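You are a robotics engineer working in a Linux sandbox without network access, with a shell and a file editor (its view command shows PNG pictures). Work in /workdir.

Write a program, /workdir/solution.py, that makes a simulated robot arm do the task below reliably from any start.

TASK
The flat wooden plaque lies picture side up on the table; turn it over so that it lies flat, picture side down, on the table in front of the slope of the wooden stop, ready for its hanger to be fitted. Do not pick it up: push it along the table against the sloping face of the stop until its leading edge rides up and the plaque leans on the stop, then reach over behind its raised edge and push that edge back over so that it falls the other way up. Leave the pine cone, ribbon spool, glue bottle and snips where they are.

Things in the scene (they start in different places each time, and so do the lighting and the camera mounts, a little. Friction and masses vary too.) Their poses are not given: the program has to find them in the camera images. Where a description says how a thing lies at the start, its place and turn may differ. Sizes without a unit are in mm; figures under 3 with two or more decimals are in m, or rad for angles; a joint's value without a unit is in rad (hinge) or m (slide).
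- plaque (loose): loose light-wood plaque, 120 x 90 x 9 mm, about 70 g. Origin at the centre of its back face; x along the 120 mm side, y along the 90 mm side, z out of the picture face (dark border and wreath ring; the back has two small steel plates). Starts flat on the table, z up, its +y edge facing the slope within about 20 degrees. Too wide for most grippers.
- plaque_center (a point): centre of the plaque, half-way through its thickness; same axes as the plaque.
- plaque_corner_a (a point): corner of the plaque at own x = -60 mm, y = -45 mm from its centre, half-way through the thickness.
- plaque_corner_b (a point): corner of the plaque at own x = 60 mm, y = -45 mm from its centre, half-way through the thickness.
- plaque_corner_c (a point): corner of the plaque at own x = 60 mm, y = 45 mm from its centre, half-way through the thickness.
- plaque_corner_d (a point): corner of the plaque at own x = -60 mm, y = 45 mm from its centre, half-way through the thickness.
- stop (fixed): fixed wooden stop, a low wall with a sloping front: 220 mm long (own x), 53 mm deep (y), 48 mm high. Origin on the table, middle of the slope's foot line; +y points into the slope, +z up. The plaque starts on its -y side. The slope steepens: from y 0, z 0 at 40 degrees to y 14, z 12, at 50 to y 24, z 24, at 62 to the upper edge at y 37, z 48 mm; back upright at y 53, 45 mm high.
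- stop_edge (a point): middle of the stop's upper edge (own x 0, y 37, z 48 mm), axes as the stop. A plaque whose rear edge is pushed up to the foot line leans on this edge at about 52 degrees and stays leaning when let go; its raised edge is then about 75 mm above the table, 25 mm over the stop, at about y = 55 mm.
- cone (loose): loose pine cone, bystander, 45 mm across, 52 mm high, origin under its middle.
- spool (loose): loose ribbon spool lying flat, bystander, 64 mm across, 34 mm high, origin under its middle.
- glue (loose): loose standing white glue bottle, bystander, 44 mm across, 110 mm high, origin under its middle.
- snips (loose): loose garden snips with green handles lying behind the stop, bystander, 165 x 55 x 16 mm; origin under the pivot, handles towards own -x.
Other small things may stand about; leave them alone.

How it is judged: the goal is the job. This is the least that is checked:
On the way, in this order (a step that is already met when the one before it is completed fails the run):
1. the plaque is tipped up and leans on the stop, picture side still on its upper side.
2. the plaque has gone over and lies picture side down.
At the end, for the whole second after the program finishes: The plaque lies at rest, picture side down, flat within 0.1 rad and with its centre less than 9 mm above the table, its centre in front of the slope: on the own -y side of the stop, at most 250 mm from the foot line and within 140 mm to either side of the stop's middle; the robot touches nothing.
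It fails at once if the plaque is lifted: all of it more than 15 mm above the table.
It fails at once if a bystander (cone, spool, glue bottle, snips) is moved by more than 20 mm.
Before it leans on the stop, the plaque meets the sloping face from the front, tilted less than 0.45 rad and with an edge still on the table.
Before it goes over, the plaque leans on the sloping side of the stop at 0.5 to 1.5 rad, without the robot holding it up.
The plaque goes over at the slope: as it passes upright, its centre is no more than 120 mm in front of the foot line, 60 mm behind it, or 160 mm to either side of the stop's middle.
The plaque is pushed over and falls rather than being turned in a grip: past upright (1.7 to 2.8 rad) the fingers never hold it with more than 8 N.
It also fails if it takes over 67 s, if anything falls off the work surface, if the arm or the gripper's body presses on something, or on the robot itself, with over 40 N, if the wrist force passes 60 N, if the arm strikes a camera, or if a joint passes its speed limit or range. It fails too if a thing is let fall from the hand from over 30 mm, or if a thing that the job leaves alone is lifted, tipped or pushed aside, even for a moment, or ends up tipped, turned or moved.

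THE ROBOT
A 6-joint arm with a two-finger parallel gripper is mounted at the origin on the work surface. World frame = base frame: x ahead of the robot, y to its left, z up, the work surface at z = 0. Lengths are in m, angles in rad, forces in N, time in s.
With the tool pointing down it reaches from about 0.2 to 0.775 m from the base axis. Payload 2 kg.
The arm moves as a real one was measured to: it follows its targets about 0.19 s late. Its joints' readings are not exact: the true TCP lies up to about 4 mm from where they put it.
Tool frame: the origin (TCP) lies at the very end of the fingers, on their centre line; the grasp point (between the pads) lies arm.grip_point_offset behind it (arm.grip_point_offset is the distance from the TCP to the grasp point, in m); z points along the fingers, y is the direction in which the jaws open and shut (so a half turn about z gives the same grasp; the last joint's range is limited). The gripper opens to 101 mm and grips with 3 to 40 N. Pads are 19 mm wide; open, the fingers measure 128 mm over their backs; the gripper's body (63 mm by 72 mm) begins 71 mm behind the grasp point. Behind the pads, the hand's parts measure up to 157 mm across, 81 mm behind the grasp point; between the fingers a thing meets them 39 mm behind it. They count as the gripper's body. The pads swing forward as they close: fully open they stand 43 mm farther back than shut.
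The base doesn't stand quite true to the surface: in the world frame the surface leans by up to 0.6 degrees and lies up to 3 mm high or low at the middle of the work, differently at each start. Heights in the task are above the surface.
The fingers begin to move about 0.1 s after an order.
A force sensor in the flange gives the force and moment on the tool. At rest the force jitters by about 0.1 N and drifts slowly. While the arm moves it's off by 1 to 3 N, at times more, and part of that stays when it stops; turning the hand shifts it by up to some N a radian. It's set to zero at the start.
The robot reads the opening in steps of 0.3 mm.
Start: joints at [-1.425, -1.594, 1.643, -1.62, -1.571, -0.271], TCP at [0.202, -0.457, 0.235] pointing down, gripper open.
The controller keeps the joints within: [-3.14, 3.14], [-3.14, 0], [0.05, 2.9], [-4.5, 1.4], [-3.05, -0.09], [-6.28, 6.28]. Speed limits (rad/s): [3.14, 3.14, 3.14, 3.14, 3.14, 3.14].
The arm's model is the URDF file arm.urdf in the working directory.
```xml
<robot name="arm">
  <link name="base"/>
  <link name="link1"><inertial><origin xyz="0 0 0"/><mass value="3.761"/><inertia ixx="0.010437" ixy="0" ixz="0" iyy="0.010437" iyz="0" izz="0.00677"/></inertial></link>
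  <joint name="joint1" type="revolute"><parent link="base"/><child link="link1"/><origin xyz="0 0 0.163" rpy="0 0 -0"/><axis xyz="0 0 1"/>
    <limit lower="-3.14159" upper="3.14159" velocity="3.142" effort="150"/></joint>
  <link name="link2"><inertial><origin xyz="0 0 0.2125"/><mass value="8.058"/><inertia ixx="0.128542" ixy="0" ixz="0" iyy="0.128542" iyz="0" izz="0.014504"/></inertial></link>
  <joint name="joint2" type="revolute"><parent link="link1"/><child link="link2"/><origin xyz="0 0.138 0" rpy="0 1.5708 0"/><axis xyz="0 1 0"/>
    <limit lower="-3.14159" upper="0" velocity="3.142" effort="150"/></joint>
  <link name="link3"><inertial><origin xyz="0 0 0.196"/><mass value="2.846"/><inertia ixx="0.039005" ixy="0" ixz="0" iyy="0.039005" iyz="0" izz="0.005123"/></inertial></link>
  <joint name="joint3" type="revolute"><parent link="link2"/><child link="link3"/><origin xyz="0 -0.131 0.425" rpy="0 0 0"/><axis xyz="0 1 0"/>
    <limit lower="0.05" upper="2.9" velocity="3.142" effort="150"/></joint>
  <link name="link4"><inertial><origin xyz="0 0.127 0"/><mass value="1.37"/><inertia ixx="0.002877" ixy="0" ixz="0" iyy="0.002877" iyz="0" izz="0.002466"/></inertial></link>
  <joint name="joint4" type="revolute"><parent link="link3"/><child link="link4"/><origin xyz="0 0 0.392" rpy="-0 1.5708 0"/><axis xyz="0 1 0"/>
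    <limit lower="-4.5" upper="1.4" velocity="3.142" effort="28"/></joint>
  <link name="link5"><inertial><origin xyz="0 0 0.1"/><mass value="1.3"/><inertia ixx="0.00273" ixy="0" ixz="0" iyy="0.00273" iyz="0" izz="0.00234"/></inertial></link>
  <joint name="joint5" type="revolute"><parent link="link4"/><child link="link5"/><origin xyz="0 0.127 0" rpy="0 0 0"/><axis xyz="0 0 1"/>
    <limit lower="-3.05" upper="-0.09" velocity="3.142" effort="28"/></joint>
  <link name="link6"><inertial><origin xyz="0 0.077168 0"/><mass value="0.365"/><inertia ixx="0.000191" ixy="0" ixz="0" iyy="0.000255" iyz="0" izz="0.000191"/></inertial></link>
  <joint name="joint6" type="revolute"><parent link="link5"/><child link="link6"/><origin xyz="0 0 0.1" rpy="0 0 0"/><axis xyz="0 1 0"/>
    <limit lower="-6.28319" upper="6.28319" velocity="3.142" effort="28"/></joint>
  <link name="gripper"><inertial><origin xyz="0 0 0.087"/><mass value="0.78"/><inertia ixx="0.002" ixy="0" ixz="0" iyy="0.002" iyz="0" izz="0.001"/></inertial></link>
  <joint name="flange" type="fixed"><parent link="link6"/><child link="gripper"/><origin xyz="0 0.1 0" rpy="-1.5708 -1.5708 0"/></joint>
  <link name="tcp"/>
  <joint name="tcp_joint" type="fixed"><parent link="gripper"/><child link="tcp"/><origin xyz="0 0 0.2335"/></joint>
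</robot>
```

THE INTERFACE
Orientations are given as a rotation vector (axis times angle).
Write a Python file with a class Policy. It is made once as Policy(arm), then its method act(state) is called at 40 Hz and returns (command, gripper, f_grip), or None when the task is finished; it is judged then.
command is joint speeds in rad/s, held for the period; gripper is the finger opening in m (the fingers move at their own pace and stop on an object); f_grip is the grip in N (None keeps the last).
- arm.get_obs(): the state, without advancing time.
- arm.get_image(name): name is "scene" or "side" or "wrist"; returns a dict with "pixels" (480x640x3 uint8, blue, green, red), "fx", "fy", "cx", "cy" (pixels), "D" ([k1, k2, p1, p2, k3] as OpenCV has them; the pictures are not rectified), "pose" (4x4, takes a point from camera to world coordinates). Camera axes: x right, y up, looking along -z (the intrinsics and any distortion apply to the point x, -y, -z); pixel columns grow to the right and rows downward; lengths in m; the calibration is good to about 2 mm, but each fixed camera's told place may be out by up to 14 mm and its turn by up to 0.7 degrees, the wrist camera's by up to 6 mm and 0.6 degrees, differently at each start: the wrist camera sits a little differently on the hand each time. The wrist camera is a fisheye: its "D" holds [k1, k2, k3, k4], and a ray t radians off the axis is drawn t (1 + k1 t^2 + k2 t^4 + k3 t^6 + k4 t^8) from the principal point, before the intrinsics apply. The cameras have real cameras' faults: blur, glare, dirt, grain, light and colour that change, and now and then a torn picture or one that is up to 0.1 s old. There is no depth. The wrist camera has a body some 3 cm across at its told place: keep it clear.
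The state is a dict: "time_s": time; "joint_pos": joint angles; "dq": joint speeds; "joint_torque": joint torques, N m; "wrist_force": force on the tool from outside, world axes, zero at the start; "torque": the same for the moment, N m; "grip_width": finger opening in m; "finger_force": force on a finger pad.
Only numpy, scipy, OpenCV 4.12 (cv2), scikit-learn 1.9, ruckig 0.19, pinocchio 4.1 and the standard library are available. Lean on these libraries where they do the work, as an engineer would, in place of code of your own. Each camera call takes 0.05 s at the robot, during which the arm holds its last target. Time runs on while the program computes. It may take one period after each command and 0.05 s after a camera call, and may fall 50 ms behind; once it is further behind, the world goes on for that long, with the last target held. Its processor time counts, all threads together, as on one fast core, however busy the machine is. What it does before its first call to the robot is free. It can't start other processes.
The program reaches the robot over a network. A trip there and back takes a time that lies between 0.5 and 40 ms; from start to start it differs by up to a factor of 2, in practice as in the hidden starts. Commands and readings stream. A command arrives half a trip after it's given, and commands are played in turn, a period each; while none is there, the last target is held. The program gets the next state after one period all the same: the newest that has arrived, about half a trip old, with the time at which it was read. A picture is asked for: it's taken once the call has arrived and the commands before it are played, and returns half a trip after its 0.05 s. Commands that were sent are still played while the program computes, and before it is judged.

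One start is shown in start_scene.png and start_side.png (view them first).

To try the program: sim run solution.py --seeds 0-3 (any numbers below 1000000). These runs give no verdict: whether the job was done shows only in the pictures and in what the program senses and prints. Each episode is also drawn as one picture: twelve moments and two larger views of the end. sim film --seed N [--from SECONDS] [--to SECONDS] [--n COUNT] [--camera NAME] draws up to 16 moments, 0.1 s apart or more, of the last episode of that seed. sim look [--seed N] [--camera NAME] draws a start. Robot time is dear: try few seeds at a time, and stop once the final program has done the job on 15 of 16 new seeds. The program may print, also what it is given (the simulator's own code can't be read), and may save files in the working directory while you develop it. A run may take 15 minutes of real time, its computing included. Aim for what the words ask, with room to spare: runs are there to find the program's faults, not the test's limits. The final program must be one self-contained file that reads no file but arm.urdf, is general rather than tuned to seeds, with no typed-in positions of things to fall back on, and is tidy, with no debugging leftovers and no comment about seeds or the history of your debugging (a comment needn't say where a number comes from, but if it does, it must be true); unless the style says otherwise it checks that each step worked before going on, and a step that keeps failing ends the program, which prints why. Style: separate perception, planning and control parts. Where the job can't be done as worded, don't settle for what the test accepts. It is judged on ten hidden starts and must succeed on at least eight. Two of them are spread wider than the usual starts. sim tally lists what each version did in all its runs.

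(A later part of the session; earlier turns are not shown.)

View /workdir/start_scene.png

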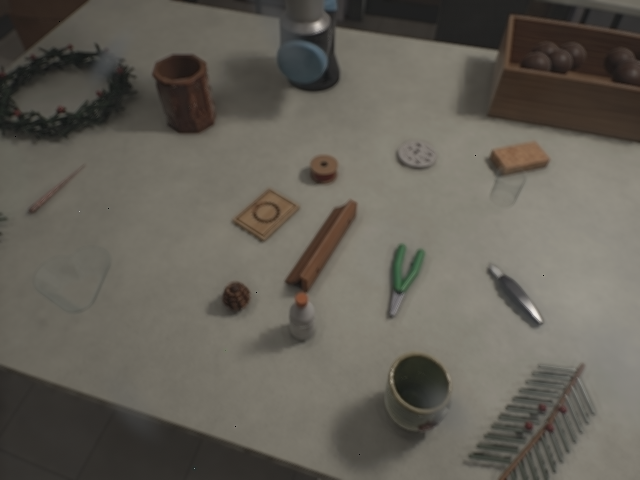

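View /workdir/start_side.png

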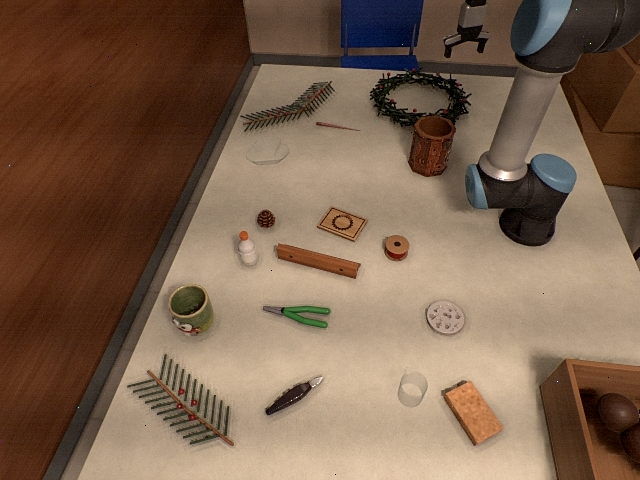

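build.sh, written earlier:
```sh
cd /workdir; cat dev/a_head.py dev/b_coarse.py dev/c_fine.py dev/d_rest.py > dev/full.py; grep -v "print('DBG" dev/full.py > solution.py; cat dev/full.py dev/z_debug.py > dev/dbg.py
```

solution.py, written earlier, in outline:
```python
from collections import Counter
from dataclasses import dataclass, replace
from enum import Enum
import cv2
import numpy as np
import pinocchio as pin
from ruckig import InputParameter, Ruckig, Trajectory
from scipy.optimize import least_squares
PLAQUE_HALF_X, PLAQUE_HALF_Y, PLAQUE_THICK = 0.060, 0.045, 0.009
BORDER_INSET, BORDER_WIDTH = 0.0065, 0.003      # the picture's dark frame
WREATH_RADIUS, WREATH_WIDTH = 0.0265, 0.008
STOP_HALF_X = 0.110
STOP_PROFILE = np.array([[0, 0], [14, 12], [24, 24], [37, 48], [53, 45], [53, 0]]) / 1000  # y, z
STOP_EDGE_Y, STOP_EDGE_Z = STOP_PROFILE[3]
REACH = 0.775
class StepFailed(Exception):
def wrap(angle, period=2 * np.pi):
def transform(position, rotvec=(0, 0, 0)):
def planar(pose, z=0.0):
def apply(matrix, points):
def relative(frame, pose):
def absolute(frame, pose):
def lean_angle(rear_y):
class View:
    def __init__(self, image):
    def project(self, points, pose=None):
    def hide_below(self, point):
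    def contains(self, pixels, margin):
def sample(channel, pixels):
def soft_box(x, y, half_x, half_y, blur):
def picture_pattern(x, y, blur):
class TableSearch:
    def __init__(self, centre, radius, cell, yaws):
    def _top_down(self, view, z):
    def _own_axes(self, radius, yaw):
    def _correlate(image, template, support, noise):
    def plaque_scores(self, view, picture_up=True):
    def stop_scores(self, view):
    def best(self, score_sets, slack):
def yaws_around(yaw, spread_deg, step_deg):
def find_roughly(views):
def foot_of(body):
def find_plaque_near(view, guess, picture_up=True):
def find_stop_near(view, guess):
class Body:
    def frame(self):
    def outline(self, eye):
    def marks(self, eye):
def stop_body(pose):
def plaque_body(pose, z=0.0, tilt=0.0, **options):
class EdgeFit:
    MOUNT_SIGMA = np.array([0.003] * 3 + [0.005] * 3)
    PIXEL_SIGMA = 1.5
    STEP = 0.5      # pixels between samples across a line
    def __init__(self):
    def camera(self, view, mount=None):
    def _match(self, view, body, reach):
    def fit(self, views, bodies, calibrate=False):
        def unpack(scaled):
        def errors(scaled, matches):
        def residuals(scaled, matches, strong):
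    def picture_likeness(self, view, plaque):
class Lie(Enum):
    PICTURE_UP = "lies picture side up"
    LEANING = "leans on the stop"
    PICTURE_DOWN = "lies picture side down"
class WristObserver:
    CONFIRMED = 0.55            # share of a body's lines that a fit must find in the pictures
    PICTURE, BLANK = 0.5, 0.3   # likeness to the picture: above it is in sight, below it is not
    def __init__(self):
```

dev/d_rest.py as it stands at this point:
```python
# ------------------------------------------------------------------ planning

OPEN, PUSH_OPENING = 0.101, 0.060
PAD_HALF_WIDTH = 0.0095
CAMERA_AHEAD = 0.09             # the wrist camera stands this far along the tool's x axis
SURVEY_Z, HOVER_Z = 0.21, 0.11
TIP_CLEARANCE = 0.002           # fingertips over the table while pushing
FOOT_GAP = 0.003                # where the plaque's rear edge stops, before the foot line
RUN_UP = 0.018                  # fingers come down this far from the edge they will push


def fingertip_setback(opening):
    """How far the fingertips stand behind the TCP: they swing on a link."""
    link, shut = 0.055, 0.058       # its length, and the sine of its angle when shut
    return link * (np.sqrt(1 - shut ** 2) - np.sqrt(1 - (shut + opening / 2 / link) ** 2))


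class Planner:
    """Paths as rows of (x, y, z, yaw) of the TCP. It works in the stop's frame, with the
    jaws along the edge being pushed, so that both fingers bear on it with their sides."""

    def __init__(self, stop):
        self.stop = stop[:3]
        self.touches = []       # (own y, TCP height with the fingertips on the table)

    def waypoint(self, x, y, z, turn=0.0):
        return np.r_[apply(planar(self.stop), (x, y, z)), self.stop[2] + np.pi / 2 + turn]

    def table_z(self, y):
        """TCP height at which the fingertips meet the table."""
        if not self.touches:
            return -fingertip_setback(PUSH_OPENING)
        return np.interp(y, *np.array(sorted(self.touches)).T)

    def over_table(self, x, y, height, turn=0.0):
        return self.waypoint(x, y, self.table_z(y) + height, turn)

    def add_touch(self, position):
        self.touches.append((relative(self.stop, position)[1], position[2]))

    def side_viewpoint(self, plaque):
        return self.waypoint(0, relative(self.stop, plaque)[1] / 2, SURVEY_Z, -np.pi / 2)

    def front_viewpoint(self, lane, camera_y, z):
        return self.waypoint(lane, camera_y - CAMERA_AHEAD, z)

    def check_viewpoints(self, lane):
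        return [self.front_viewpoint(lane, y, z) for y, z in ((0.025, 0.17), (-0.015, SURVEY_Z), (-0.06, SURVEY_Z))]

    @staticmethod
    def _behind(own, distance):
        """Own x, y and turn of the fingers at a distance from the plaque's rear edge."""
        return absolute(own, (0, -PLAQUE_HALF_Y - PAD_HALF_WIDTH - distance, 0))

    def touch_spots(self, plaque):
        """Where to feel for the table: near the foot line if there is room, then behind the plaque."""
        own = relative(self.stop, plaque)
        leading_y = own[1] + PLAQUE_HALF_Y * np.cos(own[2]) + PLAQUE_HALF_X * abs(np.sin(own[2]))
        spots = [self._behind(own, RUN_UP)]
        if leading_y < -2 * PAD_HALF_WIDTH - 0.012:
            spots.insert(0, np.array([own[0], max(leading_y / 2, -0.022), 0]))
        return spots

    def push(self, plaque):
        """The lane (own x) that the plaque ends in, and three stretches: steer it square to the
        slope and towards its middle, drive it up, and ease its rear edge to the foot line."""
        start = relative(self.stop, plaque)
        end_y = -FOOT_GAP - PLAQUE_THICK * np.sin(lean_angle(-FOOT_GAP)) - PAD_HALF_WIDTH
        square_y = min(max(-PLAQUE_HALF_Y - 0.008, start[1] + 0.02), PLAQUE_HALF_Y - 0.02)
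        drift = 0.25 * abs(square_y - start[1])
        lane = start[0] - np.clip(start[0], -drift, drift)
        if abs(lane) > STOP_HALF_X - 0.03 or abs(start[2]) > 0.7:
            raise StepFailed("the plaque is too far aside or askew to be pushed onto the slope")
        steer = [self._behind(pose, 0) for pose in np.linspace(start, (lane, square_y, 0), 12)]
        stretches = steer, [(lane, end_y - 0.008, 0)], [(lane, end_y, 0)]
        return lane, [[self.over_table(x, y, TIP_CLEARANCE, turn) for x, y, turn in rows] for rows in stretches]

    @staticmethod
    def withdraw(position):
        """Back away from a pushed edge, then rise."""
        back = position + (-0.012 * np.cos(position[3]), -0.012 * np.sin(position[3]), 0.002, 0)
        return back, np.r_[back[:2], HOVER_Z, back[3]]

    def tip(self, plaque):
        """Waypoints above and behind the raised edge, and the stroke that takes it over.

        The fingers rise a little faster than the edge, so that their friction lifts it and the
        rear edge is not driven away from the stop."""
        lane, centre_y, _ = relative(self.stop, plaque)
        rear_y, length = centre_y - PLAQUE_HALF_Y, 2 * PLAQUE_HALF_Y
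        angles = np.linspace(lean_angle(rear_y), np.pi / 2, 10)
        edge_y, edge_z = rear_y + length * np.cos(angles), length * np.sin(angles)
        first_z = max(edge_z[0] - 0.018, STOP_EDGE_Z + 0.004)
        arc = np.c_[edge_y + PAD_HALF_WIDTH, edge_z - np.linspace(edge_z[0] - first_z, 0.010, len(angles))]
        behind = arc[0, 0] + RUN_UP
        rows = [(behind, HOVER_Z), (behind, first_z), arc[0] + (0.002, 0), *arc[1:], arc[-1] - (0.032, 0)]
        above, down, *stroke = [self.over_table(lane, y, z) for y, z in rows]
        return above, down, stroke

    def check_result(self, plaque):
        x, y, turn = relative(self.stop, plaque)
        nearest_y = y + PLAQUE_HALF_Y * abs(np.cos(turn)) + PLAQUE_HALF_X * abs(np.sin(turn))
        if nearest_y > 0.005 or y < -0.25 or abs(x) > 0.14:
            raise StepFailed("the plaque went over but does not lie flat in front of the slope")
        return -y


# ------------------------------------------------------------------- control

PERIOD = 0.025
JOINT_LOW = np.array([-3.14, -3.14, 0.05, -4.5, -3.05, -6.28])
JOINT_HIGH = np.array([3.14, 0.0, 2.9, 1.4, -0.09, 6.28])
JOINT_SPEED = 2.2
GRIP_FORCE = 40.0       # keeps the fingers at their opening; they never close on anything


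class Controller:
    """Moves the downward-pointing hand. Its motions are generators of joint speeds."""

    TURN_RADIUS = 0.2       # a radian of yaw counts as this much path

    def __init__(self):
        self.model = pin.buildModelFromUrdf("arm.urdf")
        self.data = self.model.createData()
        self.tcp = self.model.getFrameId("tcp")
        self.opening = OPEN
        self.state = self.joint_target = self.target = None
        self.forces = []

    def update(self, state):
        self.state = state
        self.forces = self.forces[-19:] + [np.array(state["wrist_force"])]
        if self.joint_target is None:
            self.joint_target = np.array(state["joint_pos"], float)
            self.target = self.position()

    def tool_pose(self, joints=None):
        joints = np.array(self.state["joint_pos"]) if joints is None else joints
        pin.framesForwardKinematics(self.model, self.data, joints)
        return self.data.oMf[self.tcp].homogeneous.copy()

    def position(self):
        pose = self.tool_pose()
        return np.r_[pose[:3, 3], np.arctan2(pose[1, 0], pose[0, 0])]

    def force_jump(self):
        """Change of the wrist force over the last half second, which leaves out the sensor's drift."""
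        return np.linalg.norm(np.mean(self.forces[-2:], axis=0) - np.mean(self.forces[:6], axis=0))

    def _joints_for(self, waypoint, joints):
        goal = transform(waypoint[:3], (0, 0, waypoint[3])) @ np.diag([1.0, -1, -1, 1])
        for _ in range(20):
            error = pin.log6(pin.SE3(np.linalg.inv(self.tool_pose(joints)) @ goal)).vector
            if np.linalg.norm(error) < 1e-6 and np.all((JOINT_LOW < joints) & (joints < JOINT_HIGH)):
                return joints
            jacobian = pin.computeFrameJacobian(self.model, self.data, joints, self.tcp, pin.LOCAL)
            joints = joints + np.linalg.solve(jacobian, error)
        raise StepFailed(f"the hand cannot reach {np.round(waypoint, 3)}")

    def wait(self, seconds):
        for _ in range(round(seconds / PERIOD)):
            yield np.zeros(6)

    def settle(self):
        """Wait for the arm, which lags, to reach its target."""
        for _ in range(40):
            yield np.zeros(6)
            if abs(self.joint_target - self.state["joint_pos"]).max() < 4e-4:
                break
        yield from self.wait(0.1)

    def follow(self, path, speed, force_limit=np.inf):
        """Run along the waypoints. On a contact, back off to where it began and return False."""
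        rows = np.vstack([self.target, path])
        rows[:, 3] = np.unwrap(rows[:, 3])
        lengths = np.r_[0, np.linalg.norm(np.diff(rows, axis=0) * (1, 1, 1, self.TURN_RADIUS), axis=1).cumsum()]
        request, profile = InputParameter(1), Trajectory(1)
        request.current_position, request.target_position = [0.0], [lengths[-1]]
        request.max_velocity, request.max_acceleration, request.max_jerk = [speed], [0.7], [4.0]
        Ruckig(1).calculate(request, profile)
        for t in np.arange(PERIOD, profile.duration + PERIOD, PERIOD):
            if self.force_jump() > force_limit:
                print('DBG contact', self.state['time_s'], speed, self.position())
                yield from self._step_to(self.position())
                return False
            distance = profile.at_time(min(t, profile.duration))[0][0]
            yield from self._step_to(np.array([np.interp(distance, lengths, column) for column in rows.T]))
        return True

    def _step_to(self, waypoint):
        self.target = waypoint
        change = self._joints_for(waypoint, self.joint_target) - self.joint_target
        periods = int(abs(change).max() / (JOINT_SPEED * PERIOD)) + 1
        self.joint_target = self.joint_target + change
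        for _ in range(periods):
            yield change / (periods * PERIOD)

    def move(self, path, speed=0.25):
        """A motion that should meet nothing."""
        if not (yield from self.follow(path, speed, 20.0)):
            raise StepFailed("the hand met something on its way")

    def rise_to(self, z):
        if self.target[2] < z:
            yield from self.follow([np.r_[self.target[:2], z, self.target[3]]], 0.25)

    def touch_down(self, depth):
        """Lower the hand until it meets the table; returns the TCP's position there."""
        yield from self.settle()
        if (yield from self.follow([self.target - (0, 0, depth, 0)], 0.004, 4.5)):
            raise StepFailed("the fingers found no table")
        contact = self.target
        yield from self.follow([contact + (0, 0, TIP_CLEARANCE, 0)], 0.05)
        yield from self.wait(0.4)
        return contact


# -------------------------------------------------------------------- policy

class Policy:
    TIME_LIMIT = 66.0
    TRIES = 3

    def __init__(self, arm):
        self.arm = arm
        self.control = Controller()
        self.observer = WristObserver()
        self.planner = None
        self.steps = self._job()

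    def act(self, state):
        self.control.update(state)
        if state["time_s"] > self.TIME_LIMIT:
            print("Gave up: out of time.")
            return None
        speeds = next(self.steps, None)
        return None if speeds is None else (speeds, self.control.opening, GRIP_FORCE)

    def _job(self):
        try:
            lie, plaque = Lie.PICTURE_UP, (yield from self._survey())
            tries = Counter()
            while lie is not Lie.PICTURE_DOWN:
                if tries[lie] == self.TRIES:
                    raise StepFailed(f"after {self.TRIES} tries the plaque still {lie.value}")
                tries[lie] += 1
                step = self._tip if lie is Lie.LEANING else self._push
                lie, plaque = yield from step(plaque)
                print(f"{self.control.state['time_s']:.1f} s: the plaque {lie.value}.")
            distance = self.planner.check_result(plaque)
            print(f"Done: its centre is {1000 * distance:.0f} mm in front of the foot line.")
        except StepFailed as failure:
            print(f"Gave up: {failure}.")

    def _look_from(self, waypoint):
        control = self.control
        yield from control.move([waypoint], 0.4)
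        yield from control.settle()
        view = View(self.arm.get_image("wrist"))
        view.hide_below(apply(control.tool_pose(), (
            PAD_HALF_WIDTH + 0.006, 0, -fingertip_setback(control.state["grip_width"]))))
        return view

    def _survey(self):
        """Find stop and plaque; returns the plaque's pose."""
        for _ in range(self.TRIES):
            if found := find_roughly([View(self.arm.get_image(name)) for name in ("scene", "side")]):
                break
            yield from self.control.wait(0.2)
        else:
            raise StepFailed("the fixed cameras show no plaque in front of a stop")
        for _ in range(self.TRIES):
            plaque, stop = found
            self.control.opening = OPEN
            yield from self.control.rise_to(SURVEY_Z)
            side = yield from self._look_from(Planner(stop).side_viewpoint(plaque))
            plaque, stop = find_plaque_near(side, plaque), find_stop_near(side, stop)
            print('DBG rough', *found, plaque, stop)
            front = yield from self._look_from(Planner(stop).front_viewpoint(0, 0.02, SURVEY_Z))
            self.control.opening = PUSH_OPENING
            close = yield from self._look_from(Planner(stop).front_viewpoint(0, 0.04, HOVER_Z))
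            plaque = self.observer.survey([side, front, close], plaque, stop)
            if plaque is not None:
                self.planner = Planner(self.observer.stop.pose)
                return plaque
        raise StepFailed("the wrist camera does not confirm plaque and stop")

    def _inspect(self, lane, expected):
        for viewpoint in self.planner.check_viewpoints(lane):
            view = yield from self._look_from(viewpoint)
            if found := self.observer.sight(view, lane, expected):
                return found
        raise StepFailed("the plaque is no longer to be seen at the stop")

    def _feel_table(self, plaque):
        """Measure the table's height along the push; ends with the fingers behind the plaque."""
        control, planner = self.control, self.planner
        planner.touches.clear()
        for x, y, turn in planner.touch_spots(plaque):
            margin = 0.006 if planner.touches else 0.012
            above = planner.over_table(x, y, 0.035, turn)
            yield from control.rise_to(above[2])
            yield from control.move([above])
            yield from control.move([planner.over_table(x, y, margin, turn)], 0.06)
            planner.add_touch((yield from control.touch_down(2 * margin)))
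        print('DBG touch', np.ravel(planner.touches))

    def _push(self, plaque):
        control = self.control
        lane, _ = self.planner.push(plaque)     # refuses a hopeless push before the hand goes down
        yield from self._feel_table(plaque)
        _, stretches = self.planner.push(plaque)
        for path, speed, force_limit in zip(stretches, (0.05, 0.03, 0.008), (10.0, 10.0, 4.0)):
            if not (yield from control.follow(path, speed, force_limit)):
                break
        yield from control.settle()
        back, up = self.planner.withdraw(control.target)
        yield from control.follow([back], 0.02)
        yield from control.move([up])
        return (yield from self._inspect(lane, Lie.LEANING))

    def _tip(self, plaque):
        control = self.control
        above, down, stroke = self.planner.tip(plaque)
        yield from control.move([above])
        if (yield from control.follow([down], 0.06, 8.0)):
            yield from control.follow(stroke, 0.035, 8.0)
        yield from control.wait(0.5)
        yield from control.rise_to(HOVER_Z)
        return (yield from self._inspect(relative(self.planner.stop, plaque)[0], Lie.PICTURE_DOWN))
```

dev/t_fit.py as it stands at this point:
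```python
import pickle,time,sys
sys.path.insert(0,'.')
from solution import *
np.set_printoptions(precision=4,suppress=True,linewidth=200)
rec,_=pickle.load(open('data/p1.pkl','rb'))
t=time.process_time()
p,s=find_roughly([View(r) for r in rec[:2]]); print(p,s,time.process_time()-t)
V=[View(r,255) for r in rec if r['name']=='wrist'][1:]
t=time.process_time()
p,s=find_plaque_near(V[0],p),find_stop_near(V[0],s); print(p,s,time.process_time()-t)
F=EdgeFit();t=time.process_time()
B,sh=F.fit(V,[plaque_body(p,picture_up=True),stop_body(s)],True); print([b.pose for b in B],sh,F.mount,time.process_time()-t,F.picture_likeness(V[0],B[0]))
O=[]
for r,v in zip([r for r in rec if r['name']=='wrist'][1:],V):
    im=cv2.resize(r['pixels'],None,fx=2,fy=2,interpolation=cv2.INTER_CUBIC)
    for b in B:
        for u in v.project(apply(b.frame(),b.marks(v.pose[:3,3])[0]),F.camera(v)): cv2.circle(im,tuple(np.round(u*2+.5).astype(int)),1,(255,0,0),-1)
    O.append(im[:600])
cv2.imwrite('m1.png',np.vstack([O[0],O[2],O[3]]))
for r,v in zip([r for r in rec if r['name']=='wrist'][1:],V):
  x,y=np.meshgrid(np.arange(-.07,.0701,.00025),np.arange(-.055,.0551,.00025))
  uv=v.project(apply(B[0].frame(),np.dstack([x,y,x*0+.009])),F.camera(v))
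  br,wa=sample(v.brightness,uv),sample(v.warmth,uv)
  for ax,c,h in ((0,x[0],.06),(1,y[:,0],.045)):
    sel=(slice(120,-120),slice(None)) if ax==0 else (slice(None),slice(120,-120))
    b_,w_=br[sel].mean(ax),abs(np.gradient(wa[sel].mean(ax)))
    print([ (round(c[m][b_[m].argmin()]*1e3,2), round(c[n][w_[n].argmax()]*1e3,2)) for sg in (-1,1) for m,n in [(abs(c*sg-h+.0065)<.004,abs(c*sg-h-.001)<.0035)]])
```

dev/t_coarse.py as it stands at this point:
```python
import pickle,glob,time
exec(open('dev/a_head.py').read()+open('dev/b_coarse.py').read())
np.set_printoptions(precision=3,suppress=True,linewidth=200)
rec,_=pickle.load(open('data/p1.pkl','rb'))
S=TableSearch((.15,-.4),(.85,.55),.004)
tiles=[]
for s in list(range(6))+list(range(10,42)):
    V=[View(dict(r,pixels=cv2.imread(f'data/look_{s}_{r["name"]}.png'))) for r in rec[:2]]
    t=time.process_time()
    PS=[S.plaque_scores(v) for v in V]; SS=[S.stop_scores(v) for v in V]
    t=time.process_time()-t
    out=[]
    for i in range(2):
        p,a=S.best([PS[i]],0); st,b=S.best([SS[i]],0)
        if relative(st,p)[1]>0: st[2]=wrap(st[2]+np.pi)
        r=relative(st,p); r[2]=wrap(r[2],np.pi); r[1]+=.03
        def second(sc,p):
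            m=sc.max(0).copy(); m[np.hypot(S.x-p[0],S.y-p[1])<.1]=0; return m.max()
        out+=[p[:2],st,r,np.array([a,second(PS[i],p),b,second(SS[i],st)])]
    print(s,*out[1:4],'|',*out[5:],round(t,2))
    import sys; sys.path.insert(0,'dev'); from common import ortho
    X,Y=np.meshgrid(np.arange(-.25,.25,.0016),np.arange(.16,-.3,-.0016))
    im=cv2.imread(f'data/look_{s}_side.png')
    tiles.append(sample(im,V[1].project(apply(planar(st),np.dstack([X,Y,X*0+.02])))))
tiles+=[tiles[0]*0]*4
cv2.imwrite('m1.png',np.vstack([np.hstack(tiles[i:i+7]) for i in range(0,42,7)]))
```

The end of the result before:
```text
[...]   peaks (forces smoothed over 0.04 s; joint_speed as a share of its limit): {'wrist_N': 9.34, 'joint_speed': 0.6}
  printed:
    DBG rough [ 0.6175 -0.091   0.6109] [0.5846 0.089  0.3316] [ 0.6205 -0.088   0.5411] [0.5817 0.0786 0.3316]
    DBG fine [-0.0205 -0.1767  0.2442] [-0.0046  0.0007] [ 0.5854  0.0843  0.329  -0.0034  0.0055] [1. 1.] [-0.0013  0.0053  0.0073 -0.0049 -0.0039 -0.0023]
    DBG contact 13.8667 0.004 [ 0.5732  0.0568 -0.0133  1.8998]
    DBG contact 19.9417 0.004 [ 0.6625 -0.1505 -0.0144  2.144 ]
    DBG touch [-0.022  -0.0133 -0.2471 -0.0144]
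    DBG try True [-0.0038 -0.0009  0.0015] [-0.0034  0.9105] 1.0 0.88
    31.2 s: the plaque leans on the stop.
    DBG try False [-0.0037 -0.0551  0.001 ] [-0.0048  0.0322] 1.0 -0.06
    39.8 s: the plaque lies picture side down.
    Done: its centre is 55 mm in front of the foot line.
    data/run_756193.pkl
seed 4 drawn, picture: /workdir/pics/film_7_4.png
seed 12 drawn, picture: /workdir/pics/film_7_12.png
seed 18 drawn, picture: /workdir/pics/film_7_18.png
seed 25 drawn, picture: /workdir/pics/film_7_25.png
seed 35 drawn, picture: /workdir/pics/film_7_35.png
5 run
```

```bash
cd /workdir; python -c "
import pickle,numpy as np,cv2
from solution import *
np.set_printoptions(precision=2,suppress=True,linewidth=200)
O=[]
for n in (762383,557555,626003,666126,756193):
  rec,L,m,s=pickle.load(open(f'data/run_{n}.pkl','rb'))
  W=[r['pixels'] for r in rec if r['name']=='wrist']
  O.append(np.hstack([cv2.resize(w,(426,320),interpolation=cv2.INTER_AREA) for w in W[:5]]))
  P=apply(np.linalg.inv(planar(s)),L[:,1:4]); F=L[:,9:12]@planar(s)[:3,:3]
  J=np.array([0]*20+[np.linalg.norm(F[i-1:i+1].mean(0)-F[i-19:i-13].mean(0)) for i in range(20,len(F))])
  print(n,'jump per s',np.array([J[(L[:,0]>=t)&(L[:,0]<t+1)].max(initial=0) for t in range(41)]).round(1))
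  k=(L[:,0]>23)&(L[:,0]<28)&(P[:,1]>-.0245)&(P[:,2]<0)
  print(P[k,1][::3]*1e3,'\n',F[k,1][::3])
cv2.imwrite('m1.png',np.vstack(O))
"; sim film --seed 25 --from 1 --to 23 --n 12 --camera side
```

View /workdir/m1.png

View /workdir/pics/film_7_25.png

```text
762383 jump per s [ 0.   1.8  2.   2.5  1.2  4.3  1.7  1.6  2.   1.3  1.1  1.2  0.9 10.   2.4  1.8  1.6  1.  11.8 10.2  1.5  1.2  1.8  2.2  1.5  1.2  1.6  2.1  2.5  1.3  1.6  1.1  1.6  1.1  1.   1.1  1.6  1.7  0.8
  0.   0. ]
[-24.47 -23.86 -23.26 -22.67 -22.07 -21.46 -20.86 -20.3  -19.91 -19.7  -19.6  -19.55 -19.53 -19.67 -20.07 -21.   -22.2  -23.56] 
 [4.08 3.97 4.18 4.62 4.54 4.6  4.35 3.93 4.02 3.87 3.71 3.89 4.09 4.29 4.85 5.54 4.97 5.18]
557555 jump per s [ 0.   1.9  2.3  1.4  1.6  2.1  1.7  1.9  1.3  1.5  1.2  1.6  1.2  9.7  8.4  1.9  1.6  1.3  1.5 12.6  6.9  1.6  1.3  1.5  1.7  1.4  1.5  1.3  1.7  2.   1.4  2.7  1.6  1.5  1.1  1.6  1.   1.6  1.9
  0.   0. ]
[-24.44 -23.85 -23.24 -22.64 -22.04 -21.44 -20.84 -20.27 -19.89 -19.68 -19.57 -19.53 -19.51 -19.64 -20.05 -20.98 -22.2  -23.55] 
 [-0.37 -0.48  0.11 -0.07 -0.38 -0.21  0.45  0.56  0.58  0.22  0.22  0.2   0.5   0.73  0.79  0.62  0.65  1.29]
626003 jump per s [ 0.   1.8  1.8  1.4  1.8  2.8  1.7  1.8  1.8  1.4  1.2  1.3  1.3 11.2  9.8  1.9  1.6  0.8  0.9 10.9  5.9  1.1  1.   1.9  1.9  1.3  1.3  1.9  2.1  1.9  2.   1.5  1.1  1.6  0.9  1.4  1.3  1.7  1.5
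  0.   0. ]
[-24.47 -23.86 -23.27 -22.67 -22.07 -21.48 -20.88 -20.31 -19.91 -19.71 -19.61 -19.56 -19.53 -19.66 -20.07 -20.99 -22.2  -23.56] 
 [-4.61 -4.41 -4.62 -4.7  -4.89 -4.75 -5.05 -5.09 -5.18 -4.78 -4.62 -4.11 -4.53 -4.45 -3.16 -3.2  -3.59 -2.98]
666126 jump per s [ 0.   2.6  2.2  1.4  1.4  1.5  1.3  1.7  2.3  1.1  0.7  1.5  1.5 10.7  1.7  2.   1.4  1.1 10.   8.3  1.7  1.2  1.4  1.7  1.8  1.1  1.   1.5  1.7  1.5  1.8  2.1  1.4  1.3  1.2  1.5  1.6  1.6  1.2
  0.   0. ]
[-24.44 -23.84 -23.24 -22.64 -22.04 -21.44 -20.85 -20.28 -19.89 -19.68 -19.57 -19.52 -19.5  -19.64 -20.06 -20.98 -22.2  -23.55] 
 [-0.46 -0.54 -0.23 -0.1  -0.13 -0.   -0.18  0.23 -0.12 -0.39 -0.53  0.09 -0.23  0.02  0.74  0.65  0.67  0.77]
756193 jump per s [ 0.   2.8  2.6  1.6  2.   2.   1.4  1.4  1.8  1.6  0.8  1.4  0.8 10.5  9.5  1.8  1.8  1.2  1.2  7.4  8.1  1.5  1.4  1.4  1.5  1.5  1.8  1.1  2.4  1.9  1.8  1.4  1.7  1.1  1.5  1.   1.1  1.2  1.5
  1.8  0. ]
[-24.46 -23.85 -23.25 -22.66 -22.05 -21.46 -20.86 -20.29 -19.9 ] 
 [4.08 3.7  3.45 3.53 4.03 3.93 3.46 3.19 3.17]
picture: /workdir/pics/part_2_25.png
```

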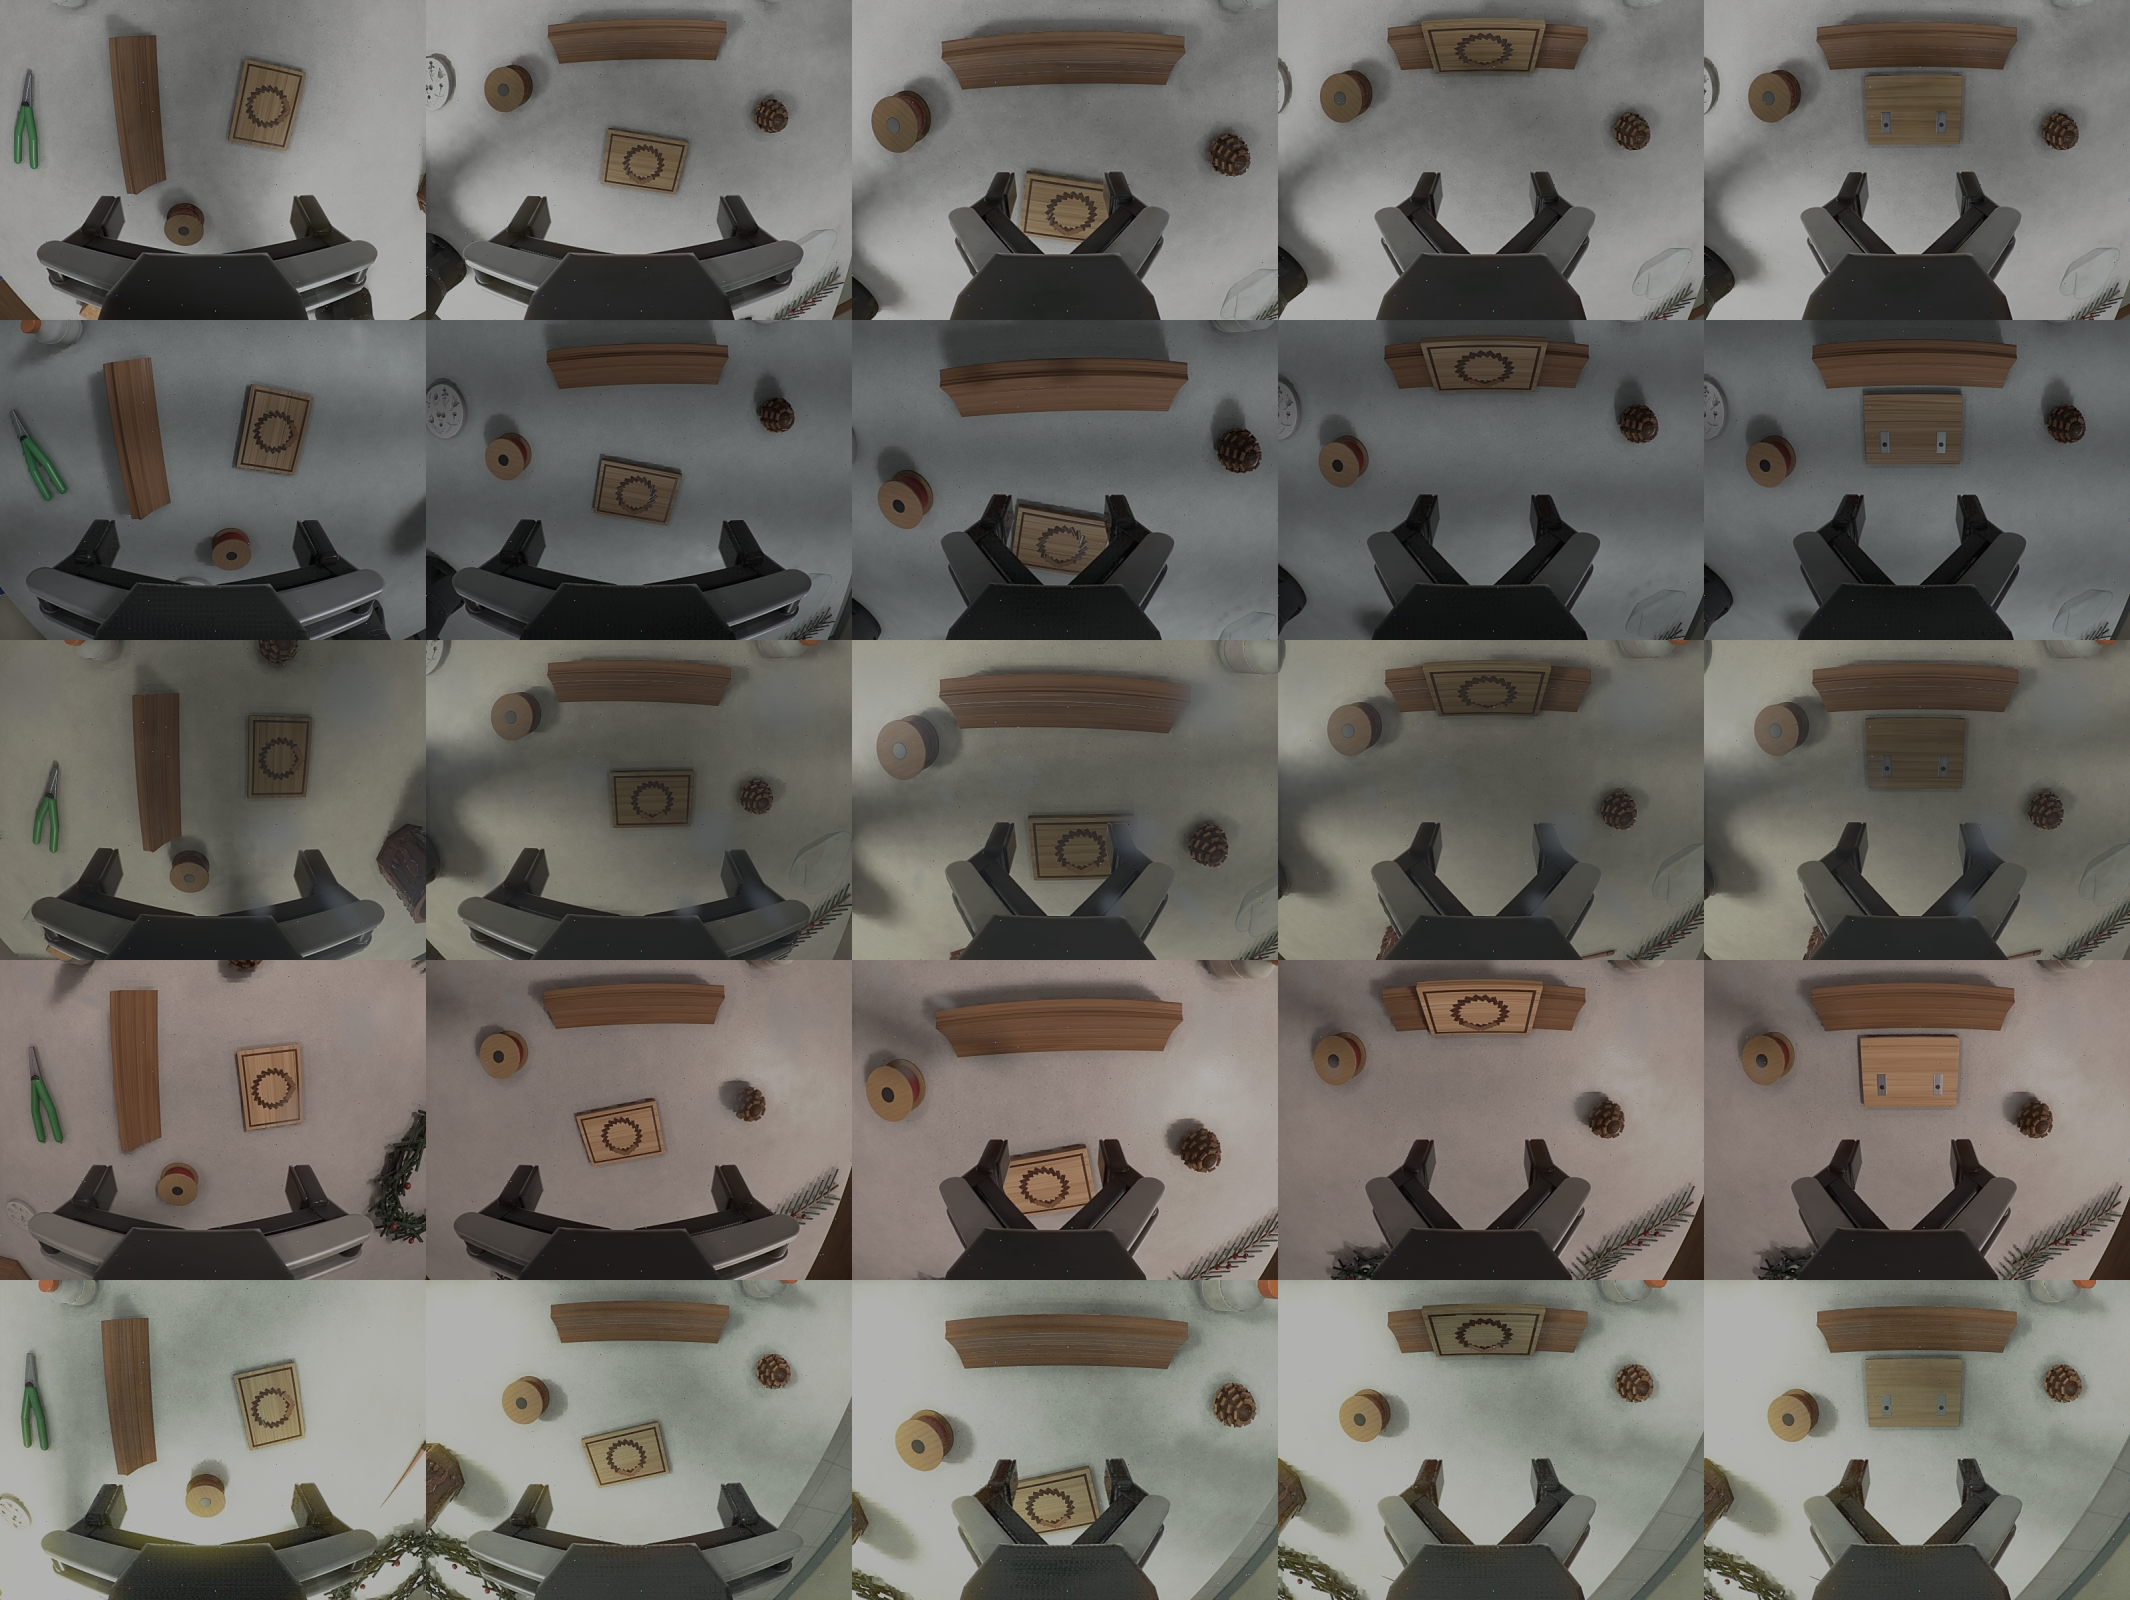

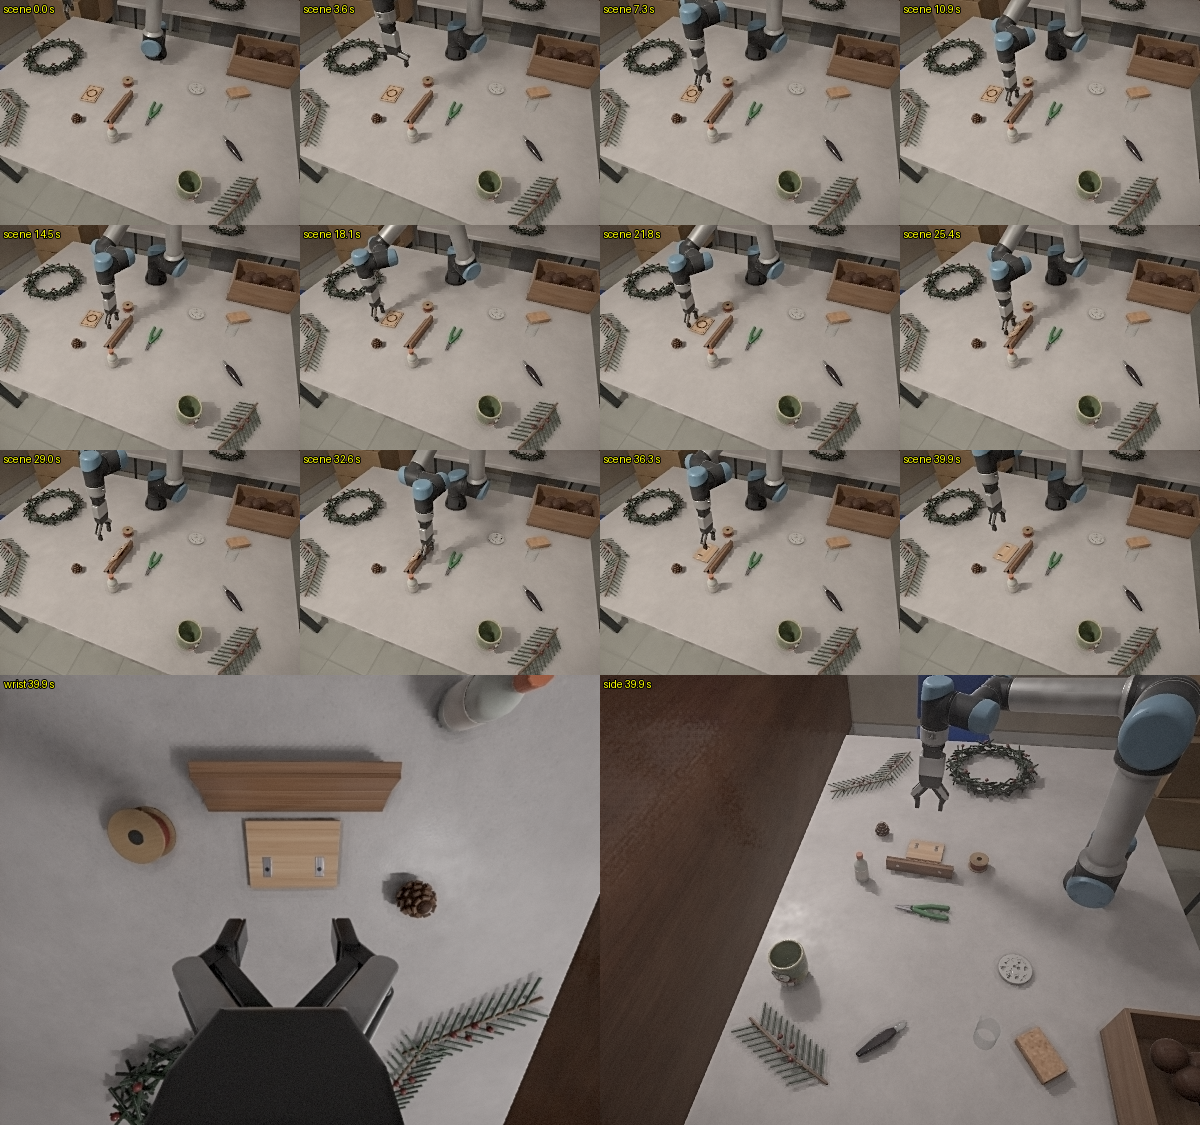

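```bash
cd /workdir; python - <<'E'
s=open('dev/d_rest.py').read()
s=s.replace("On a contact, back off to where it began and return False.","On a contact, hold the arm where it is and return False.")
s=s.replace("yield from self.wait(0.4)\n","yield from self.wait(0.5)       # lets the contact pass out of force_jump\n")
s=s.replace('''    def check_result(self, plaque):
''','''    def check_result(self, plaque):
        """Refuses a plaque that rests on the slope or has strayed; returns its distance from the foot line."""
''')
open('dev/d_rest.py','w').write(s)
E
sh dev/build.sh
cat > dev/t_cls.py <<'E'
import pickle,sys,time; sys.path.insert(0,'.')
from solution import *
np.set_printoptions(precision=3,suppress=True,linewidth=200)
for n in (762383,557555,626003,666126,756193):
  rec,L,m,s=pickle.load(open(f'data/run_{n}.pkl','rb'))
  W=[r for r in rec if r['name']=='wrist']
  o=WristObserver(); o.fitter.mount=m; o.stop=stop_body(s)
  out=[]
  for i in (1,3,4):
    v=View(W[i]); v.hide_below(apply(W[i]['T'],(.0155,0,-fingertip_setback(W[i]['w']))))
    t=time.process_time()
    out.append([ (f:=o.sight(v,0,e)) and f[0].name for e in Lie]+[round(time.process_time()-t,1)])
  print(n,out)
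rec,_=pickle.load(open('data/p1.pkl','rb'))
for s in list(range(6))+list(range(10,42)):
    V=[View(dict(r,pixels=cv2.imread(f'data/look_{s}_{r["name"]}.png'))) for r in rec[:2]]
    R=[find_roughly([v]) for v in V]
    print(s,*[r and relative(r[1],r[0]) for r in R], R[1][1])
E
python dev/t_cls.py
cp dev/dbg.py dev/fault.py; cat >> dev/fault.py <<'E'
_push=Planner.push; _tip=Planner.tip; N=Counter()
def push(s,p):
    lane,st=_push(s,p); N['p']+=1
    if N['p']==2: st=[st[0],[s.over_table(lane,-.06,TIP_CLEARANCE)]]
    return lane,st
def tip(s,p):
    a,d,st=_tip(s,p); N['t']+=1
    return (a,d,st[:3]+st[:1]) if N['t']==1 else (a,d,st)
Planner.push=push; Planner.tip=tip
E
sim run dev/fault.py --seeds 23
```

```text
762383 [['PICTURE_UP', 'PICTURE_UP', 'PICTURE_UP', 2.7], ['LEANING', 'LEANING', 'LEANING', 1.5], ['PICTURE_DOWN', 'PICTURE_DOWN', 'PICTURE_DOWN', 2.9]]
557555 [['PICTURE_UP', 'PICTURE_UP', 'PICTURE_UP', 2.4], ['LEANING', 'LEANING', 'LEANING', 1.1], ['PICTURE_DOWN', 'PICTURE_DOWN', 'PICTURE_DOWN', 2.5]]
626003 [['PICTURE_UP', 'PICTURE_UP', 'PICTURE_UP', 2.3], ['LEANING', 'LEANING', 'LEANING', 1.4], ['PICTURE_DOWN', 'PICTURE_DOWN', 'PICTURE_DOWN', 2.6]]
666126 [['PICTURE_UP', 'PICTURE_UP', 'PICTURE_UP', 2.8], ['LEANING', 'LEANING', 'LEANING', 1.2], ['PICTURE_DOWN', 'PICTURE_DOWN', 'PICTURE_DOWN', 2.3]]
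756193 [['PICTURE_UP', 'PICTURE_UP', 'PICTURE_UP', 2.5], ['LEANING', 'LEANING', 'LEANING', 1.0], ['PICTURE_DOWN', 'PICTURE_DOWN', 'PICTURE_DOWN', 2.9]]
0 [ 0.012 -0.126  0.14 ] [ 0.008 -0.137  0.   ] [ 0.585  0.166 -0.262]
1 [-0.023 -0.152 -0.14 ] [-0.02  -0.161 -0.14 ] [0.548 0.14  0.401]
2 [-0.003 -0.136 -0.279] [ 0.006 -0.14  -0.279] [ 0.561  0.209 -0.332]
3 [-0.03  -0.153 -0.14 ] [-0.017 -0.153 -0.14 ] [0.506 0.192 0.052]
4 [-0.    -0.162 -0.14 ] [-0.011 -0.172 -0.279] [ 0.595  0.278 -0.157]
5 [-0.041 -0.163 -0.279] [-0.013 -0.158 -0.279] [ 0.565  0.186 -0.157]
10 [-0.023 -0.186  0.14 ] [ 0.003 -0.172  0.14 ] [ 0.521  0.147 -0.227]
11 [-0.027 -0.129 -0.279] [-0.006 -0.142 -0.14 ] [ 0.635  0.064 -0.297]
12 [-0.007 -0.164 -0.14 ] [-0.017 -0.18  -0.279] [ 0.548  0.267 -0.157]
13 [-0.025 -0.125 -0.279] [-0.024 -0.132 -0.279] [ 0.62   0.212 -0.157]
14 [-0.018 -0.15   0.14 ] [ 0.004 -0.149  0.14 ] [0.474 0.233 0.297]
15 [-0.001 -0.185 -0.14 ] [-0.001 -0.185 -0.14 ] [ 0.612  0.13  -0.297]
16 [ 0.011 -0.182  0.14 ] [ 0.004 -0.196  0.279] [ 0.635  0.126 -0.017]
17 [-0.032 -0.163  0.14 ] [-0.025 -0.17   0.14 ] [ 0.549  0.026 -0.052]
18 [ 0.005 -0.152  0.   ] [ 0.02  -0.155  0.   ] [ 0.542  0.151 -0.262]
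19 [-0.028 -0.139  0.   ] [-0.011 -0.149  0.   ] [ 0.546  0.305 -0.262]
20 [-0.046 -0.178  0.14 ] [ 0.003 -0.196  0.419] [0.533 0.072 0.017]
21 [ 0.038 -0.121 -0.14 ] [ 0.01  -0.123 -0.14 ] [ 0.62   0.2   -0.297]
22 [-0.017 -0.111  0.14 ] [-0.004 -0.134  0.279] [0.613 0.111 0.157]
23 [ 0.007 -0.138 -0.14 ] [ 0.024 -0.148 -0.14 ] [ 0.661  0.078 -0.297]
24 [-0.01  -0.154 -0.279] [ 0.004 -0.161 -0.14 ] [0.587 0.013 0.052]
25 [-0.011 -0.174  0.279] [-0.024 -0.184  0.14 ] [ 0.525 -0.026 -0.052]
26 [ 0.002 -0.144 -0.279] [ 0.008 -0.152 -0.279] [0.575 0.066 0.192]
27 [-0.001 -0.134 -0.14 ] [ 0.021 -0.146 -0.14 ] [ 0.494 -0.007 -0.122]
28 [-0.007 -0.17   0.279] [-0.013 -0.172  0.279] [ 0.577  0.134 -0.367]
29 [-0.032 -0.173 -0.14 ] [-0.022 -0.193 -0.14 ] [ 0.531  0.161 -0.122]
30 [ 0.013 -0.134 -0.14 ] [ 0.004 -0.137 -0.279] [0.6   0.232 0.192]
31 [-0.018 -0.174 -0.14 ] [-0.004 -0.189 -0.279] [0.6   0.023 0.017]
32 [-0.013 -0.12   0.14 ] [ 0.001 -0.133  0.14 ] [ 0.539  0.273 -0.052]
33 [-0.002 -0.152  0.14 ] [ 0.01  -0.171  0.14 ] [ 0.634  0.207 -0.227]
34 [-0.02  -0.132  0.14 ] [ 0.008 -0.143  0.279] [0.539 0.184 0.157]
35 [-0.033 -0.175  0.279] [-0.013 -0.182  0.279] [0.571 0.119 0.332]
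36 [ 0.003 -0.154  0.14 ] [ 0.003 -0.161  0.279] [ 0.509  0.109 -0.017]
37 [-0.027 -0.145 -0.279] [-0.015 -0.162 -0.279] [0.542 0.062 0.192]
38 [ 0.024 -0.178  0.   ] [ 0.013 -0.198 -0.14 ] [0.561 0.138 0.227]
39 [ 0.007 -0.14  -0.14 ] [ 0.007 -0.147 -0.14 ] [ 0.61   0.143 -0.122]
40 [-0.011 -0.129 -0.14 ] [ 0.014 -0.136 -0.14 ] [ 0.524  0.118 -0.297]
41 [ 0.   -0.16  0.  ] [ 0.005 -0.169  0.   ] [0.485 0.278 0.262]
seed 23: ran (39.7 s, 3.04 s of it while the program computed)
  peaks (forces smoothed over 0.04 s; joint_speed as a share of its limit): {'wrist_N': 10.85, 'joint_speed': 0.62}
  printed:
    DBG rough [ 0.6025 -0.034  -0.4363] [ 0.6363  0.1002 -0.2967] [ 0.6025 -0.037  -0.4363] [ 0.6295  0.0851 -0.2443]
    DBG fine [ 0.0079 -0.1251 -0.1703] [0.0018 0.0006] [ 0.6324  0.0855 -0.2606  0.0018  0.0008] [1. 1.] [-0.0019  0.0037 -0.0006 -0.0001 -0.0005 -0.0001]
    DBG contact 12.7583 0.004 [ 0.6343  0.0622 -0.0099  1.3102]
    DBG contact 18.2833 0.004 [ 0.5775 -0.1033 -0.0091  1.1399]
    DBG touch [-0.022  -0.0099 -0.1965 -0.0091]
    DBG try True [-0.0016 -0.0079  0.0018] [0.0028 0.9227] 0.6 0.11
    DBG try True [-0.0013 -0.0084 -0.0009] [0.0025 0.9156] 0.6 0.11
    DBG try True [-0.0012 -0.0303 -0.0021] [-0.0032  0.7526] 0.65 0.52
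    26.5 s: the plaque leans on the stop.
    DBG try False [-0.0008  0.0064  0.1095] [0.0053 0.0081] 0.47 -0.01
    DBG try True [-0.0015 -0.0081  0.0019] [0.0025 0.9196] 0.58 0.1
    DBG try True [-0.0015 -0.0081  0.001 ] [0.0027 0.92  ] 0.57 0.1
    DBG try True [-0.0013 -0.0285  0.0015] [0.0054 0.5944] 0.73 0.26
    DBG try True [-0.1924 -0.0721 -0.1834] [-0.0005  0.0538] 0.25 0.15
    DBG try False [ 0.0571  0.0493 -0.1421] [0.001  0.0327] 0.42 -0.02
    DBG try True [-0.0008 -0.0019 -0.0422] [0.0085 0.8547] 0.51 0.08
    DBG try True [-0.0015 -0.0231  0.0024] [0.0019 0.7176] 0.71 0.24
    DBG try True [-0.0014 -0.0258 -0.0021] [-0.0041  0.8409] 0.68 0.48
    DBG try True [-0.1912 -0.0751 -0.1524] [0.0018 0.0102] 0.24 0.12
    DBG try False [-0.1287 -0.3203  0.2793] [0.0018 0.    ] 0.0 0.01
    DBG try True [-0.0064 -0.0016  0.0432] [0.0018 0.8759] 0.35 0.16
    DBG try True [-0.0016 -0.0194 -0.0115] [0.0051 0.8157] 0.42 0.22
    DBG try True [-0.005  -0.0233  0.1116] [0.005  0.7209] 0.5 0.26
    DBG try True [-0.2022 -0.0522  0.7681] [-0.001  -0.1253] 0.25 0.13
    Gave up: the plaque is no longer to be seen at the stop.
    data/run_550081.pkl
seed 23 drawn, picture: /workdir/pics/film_8_23.png
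1 run
```

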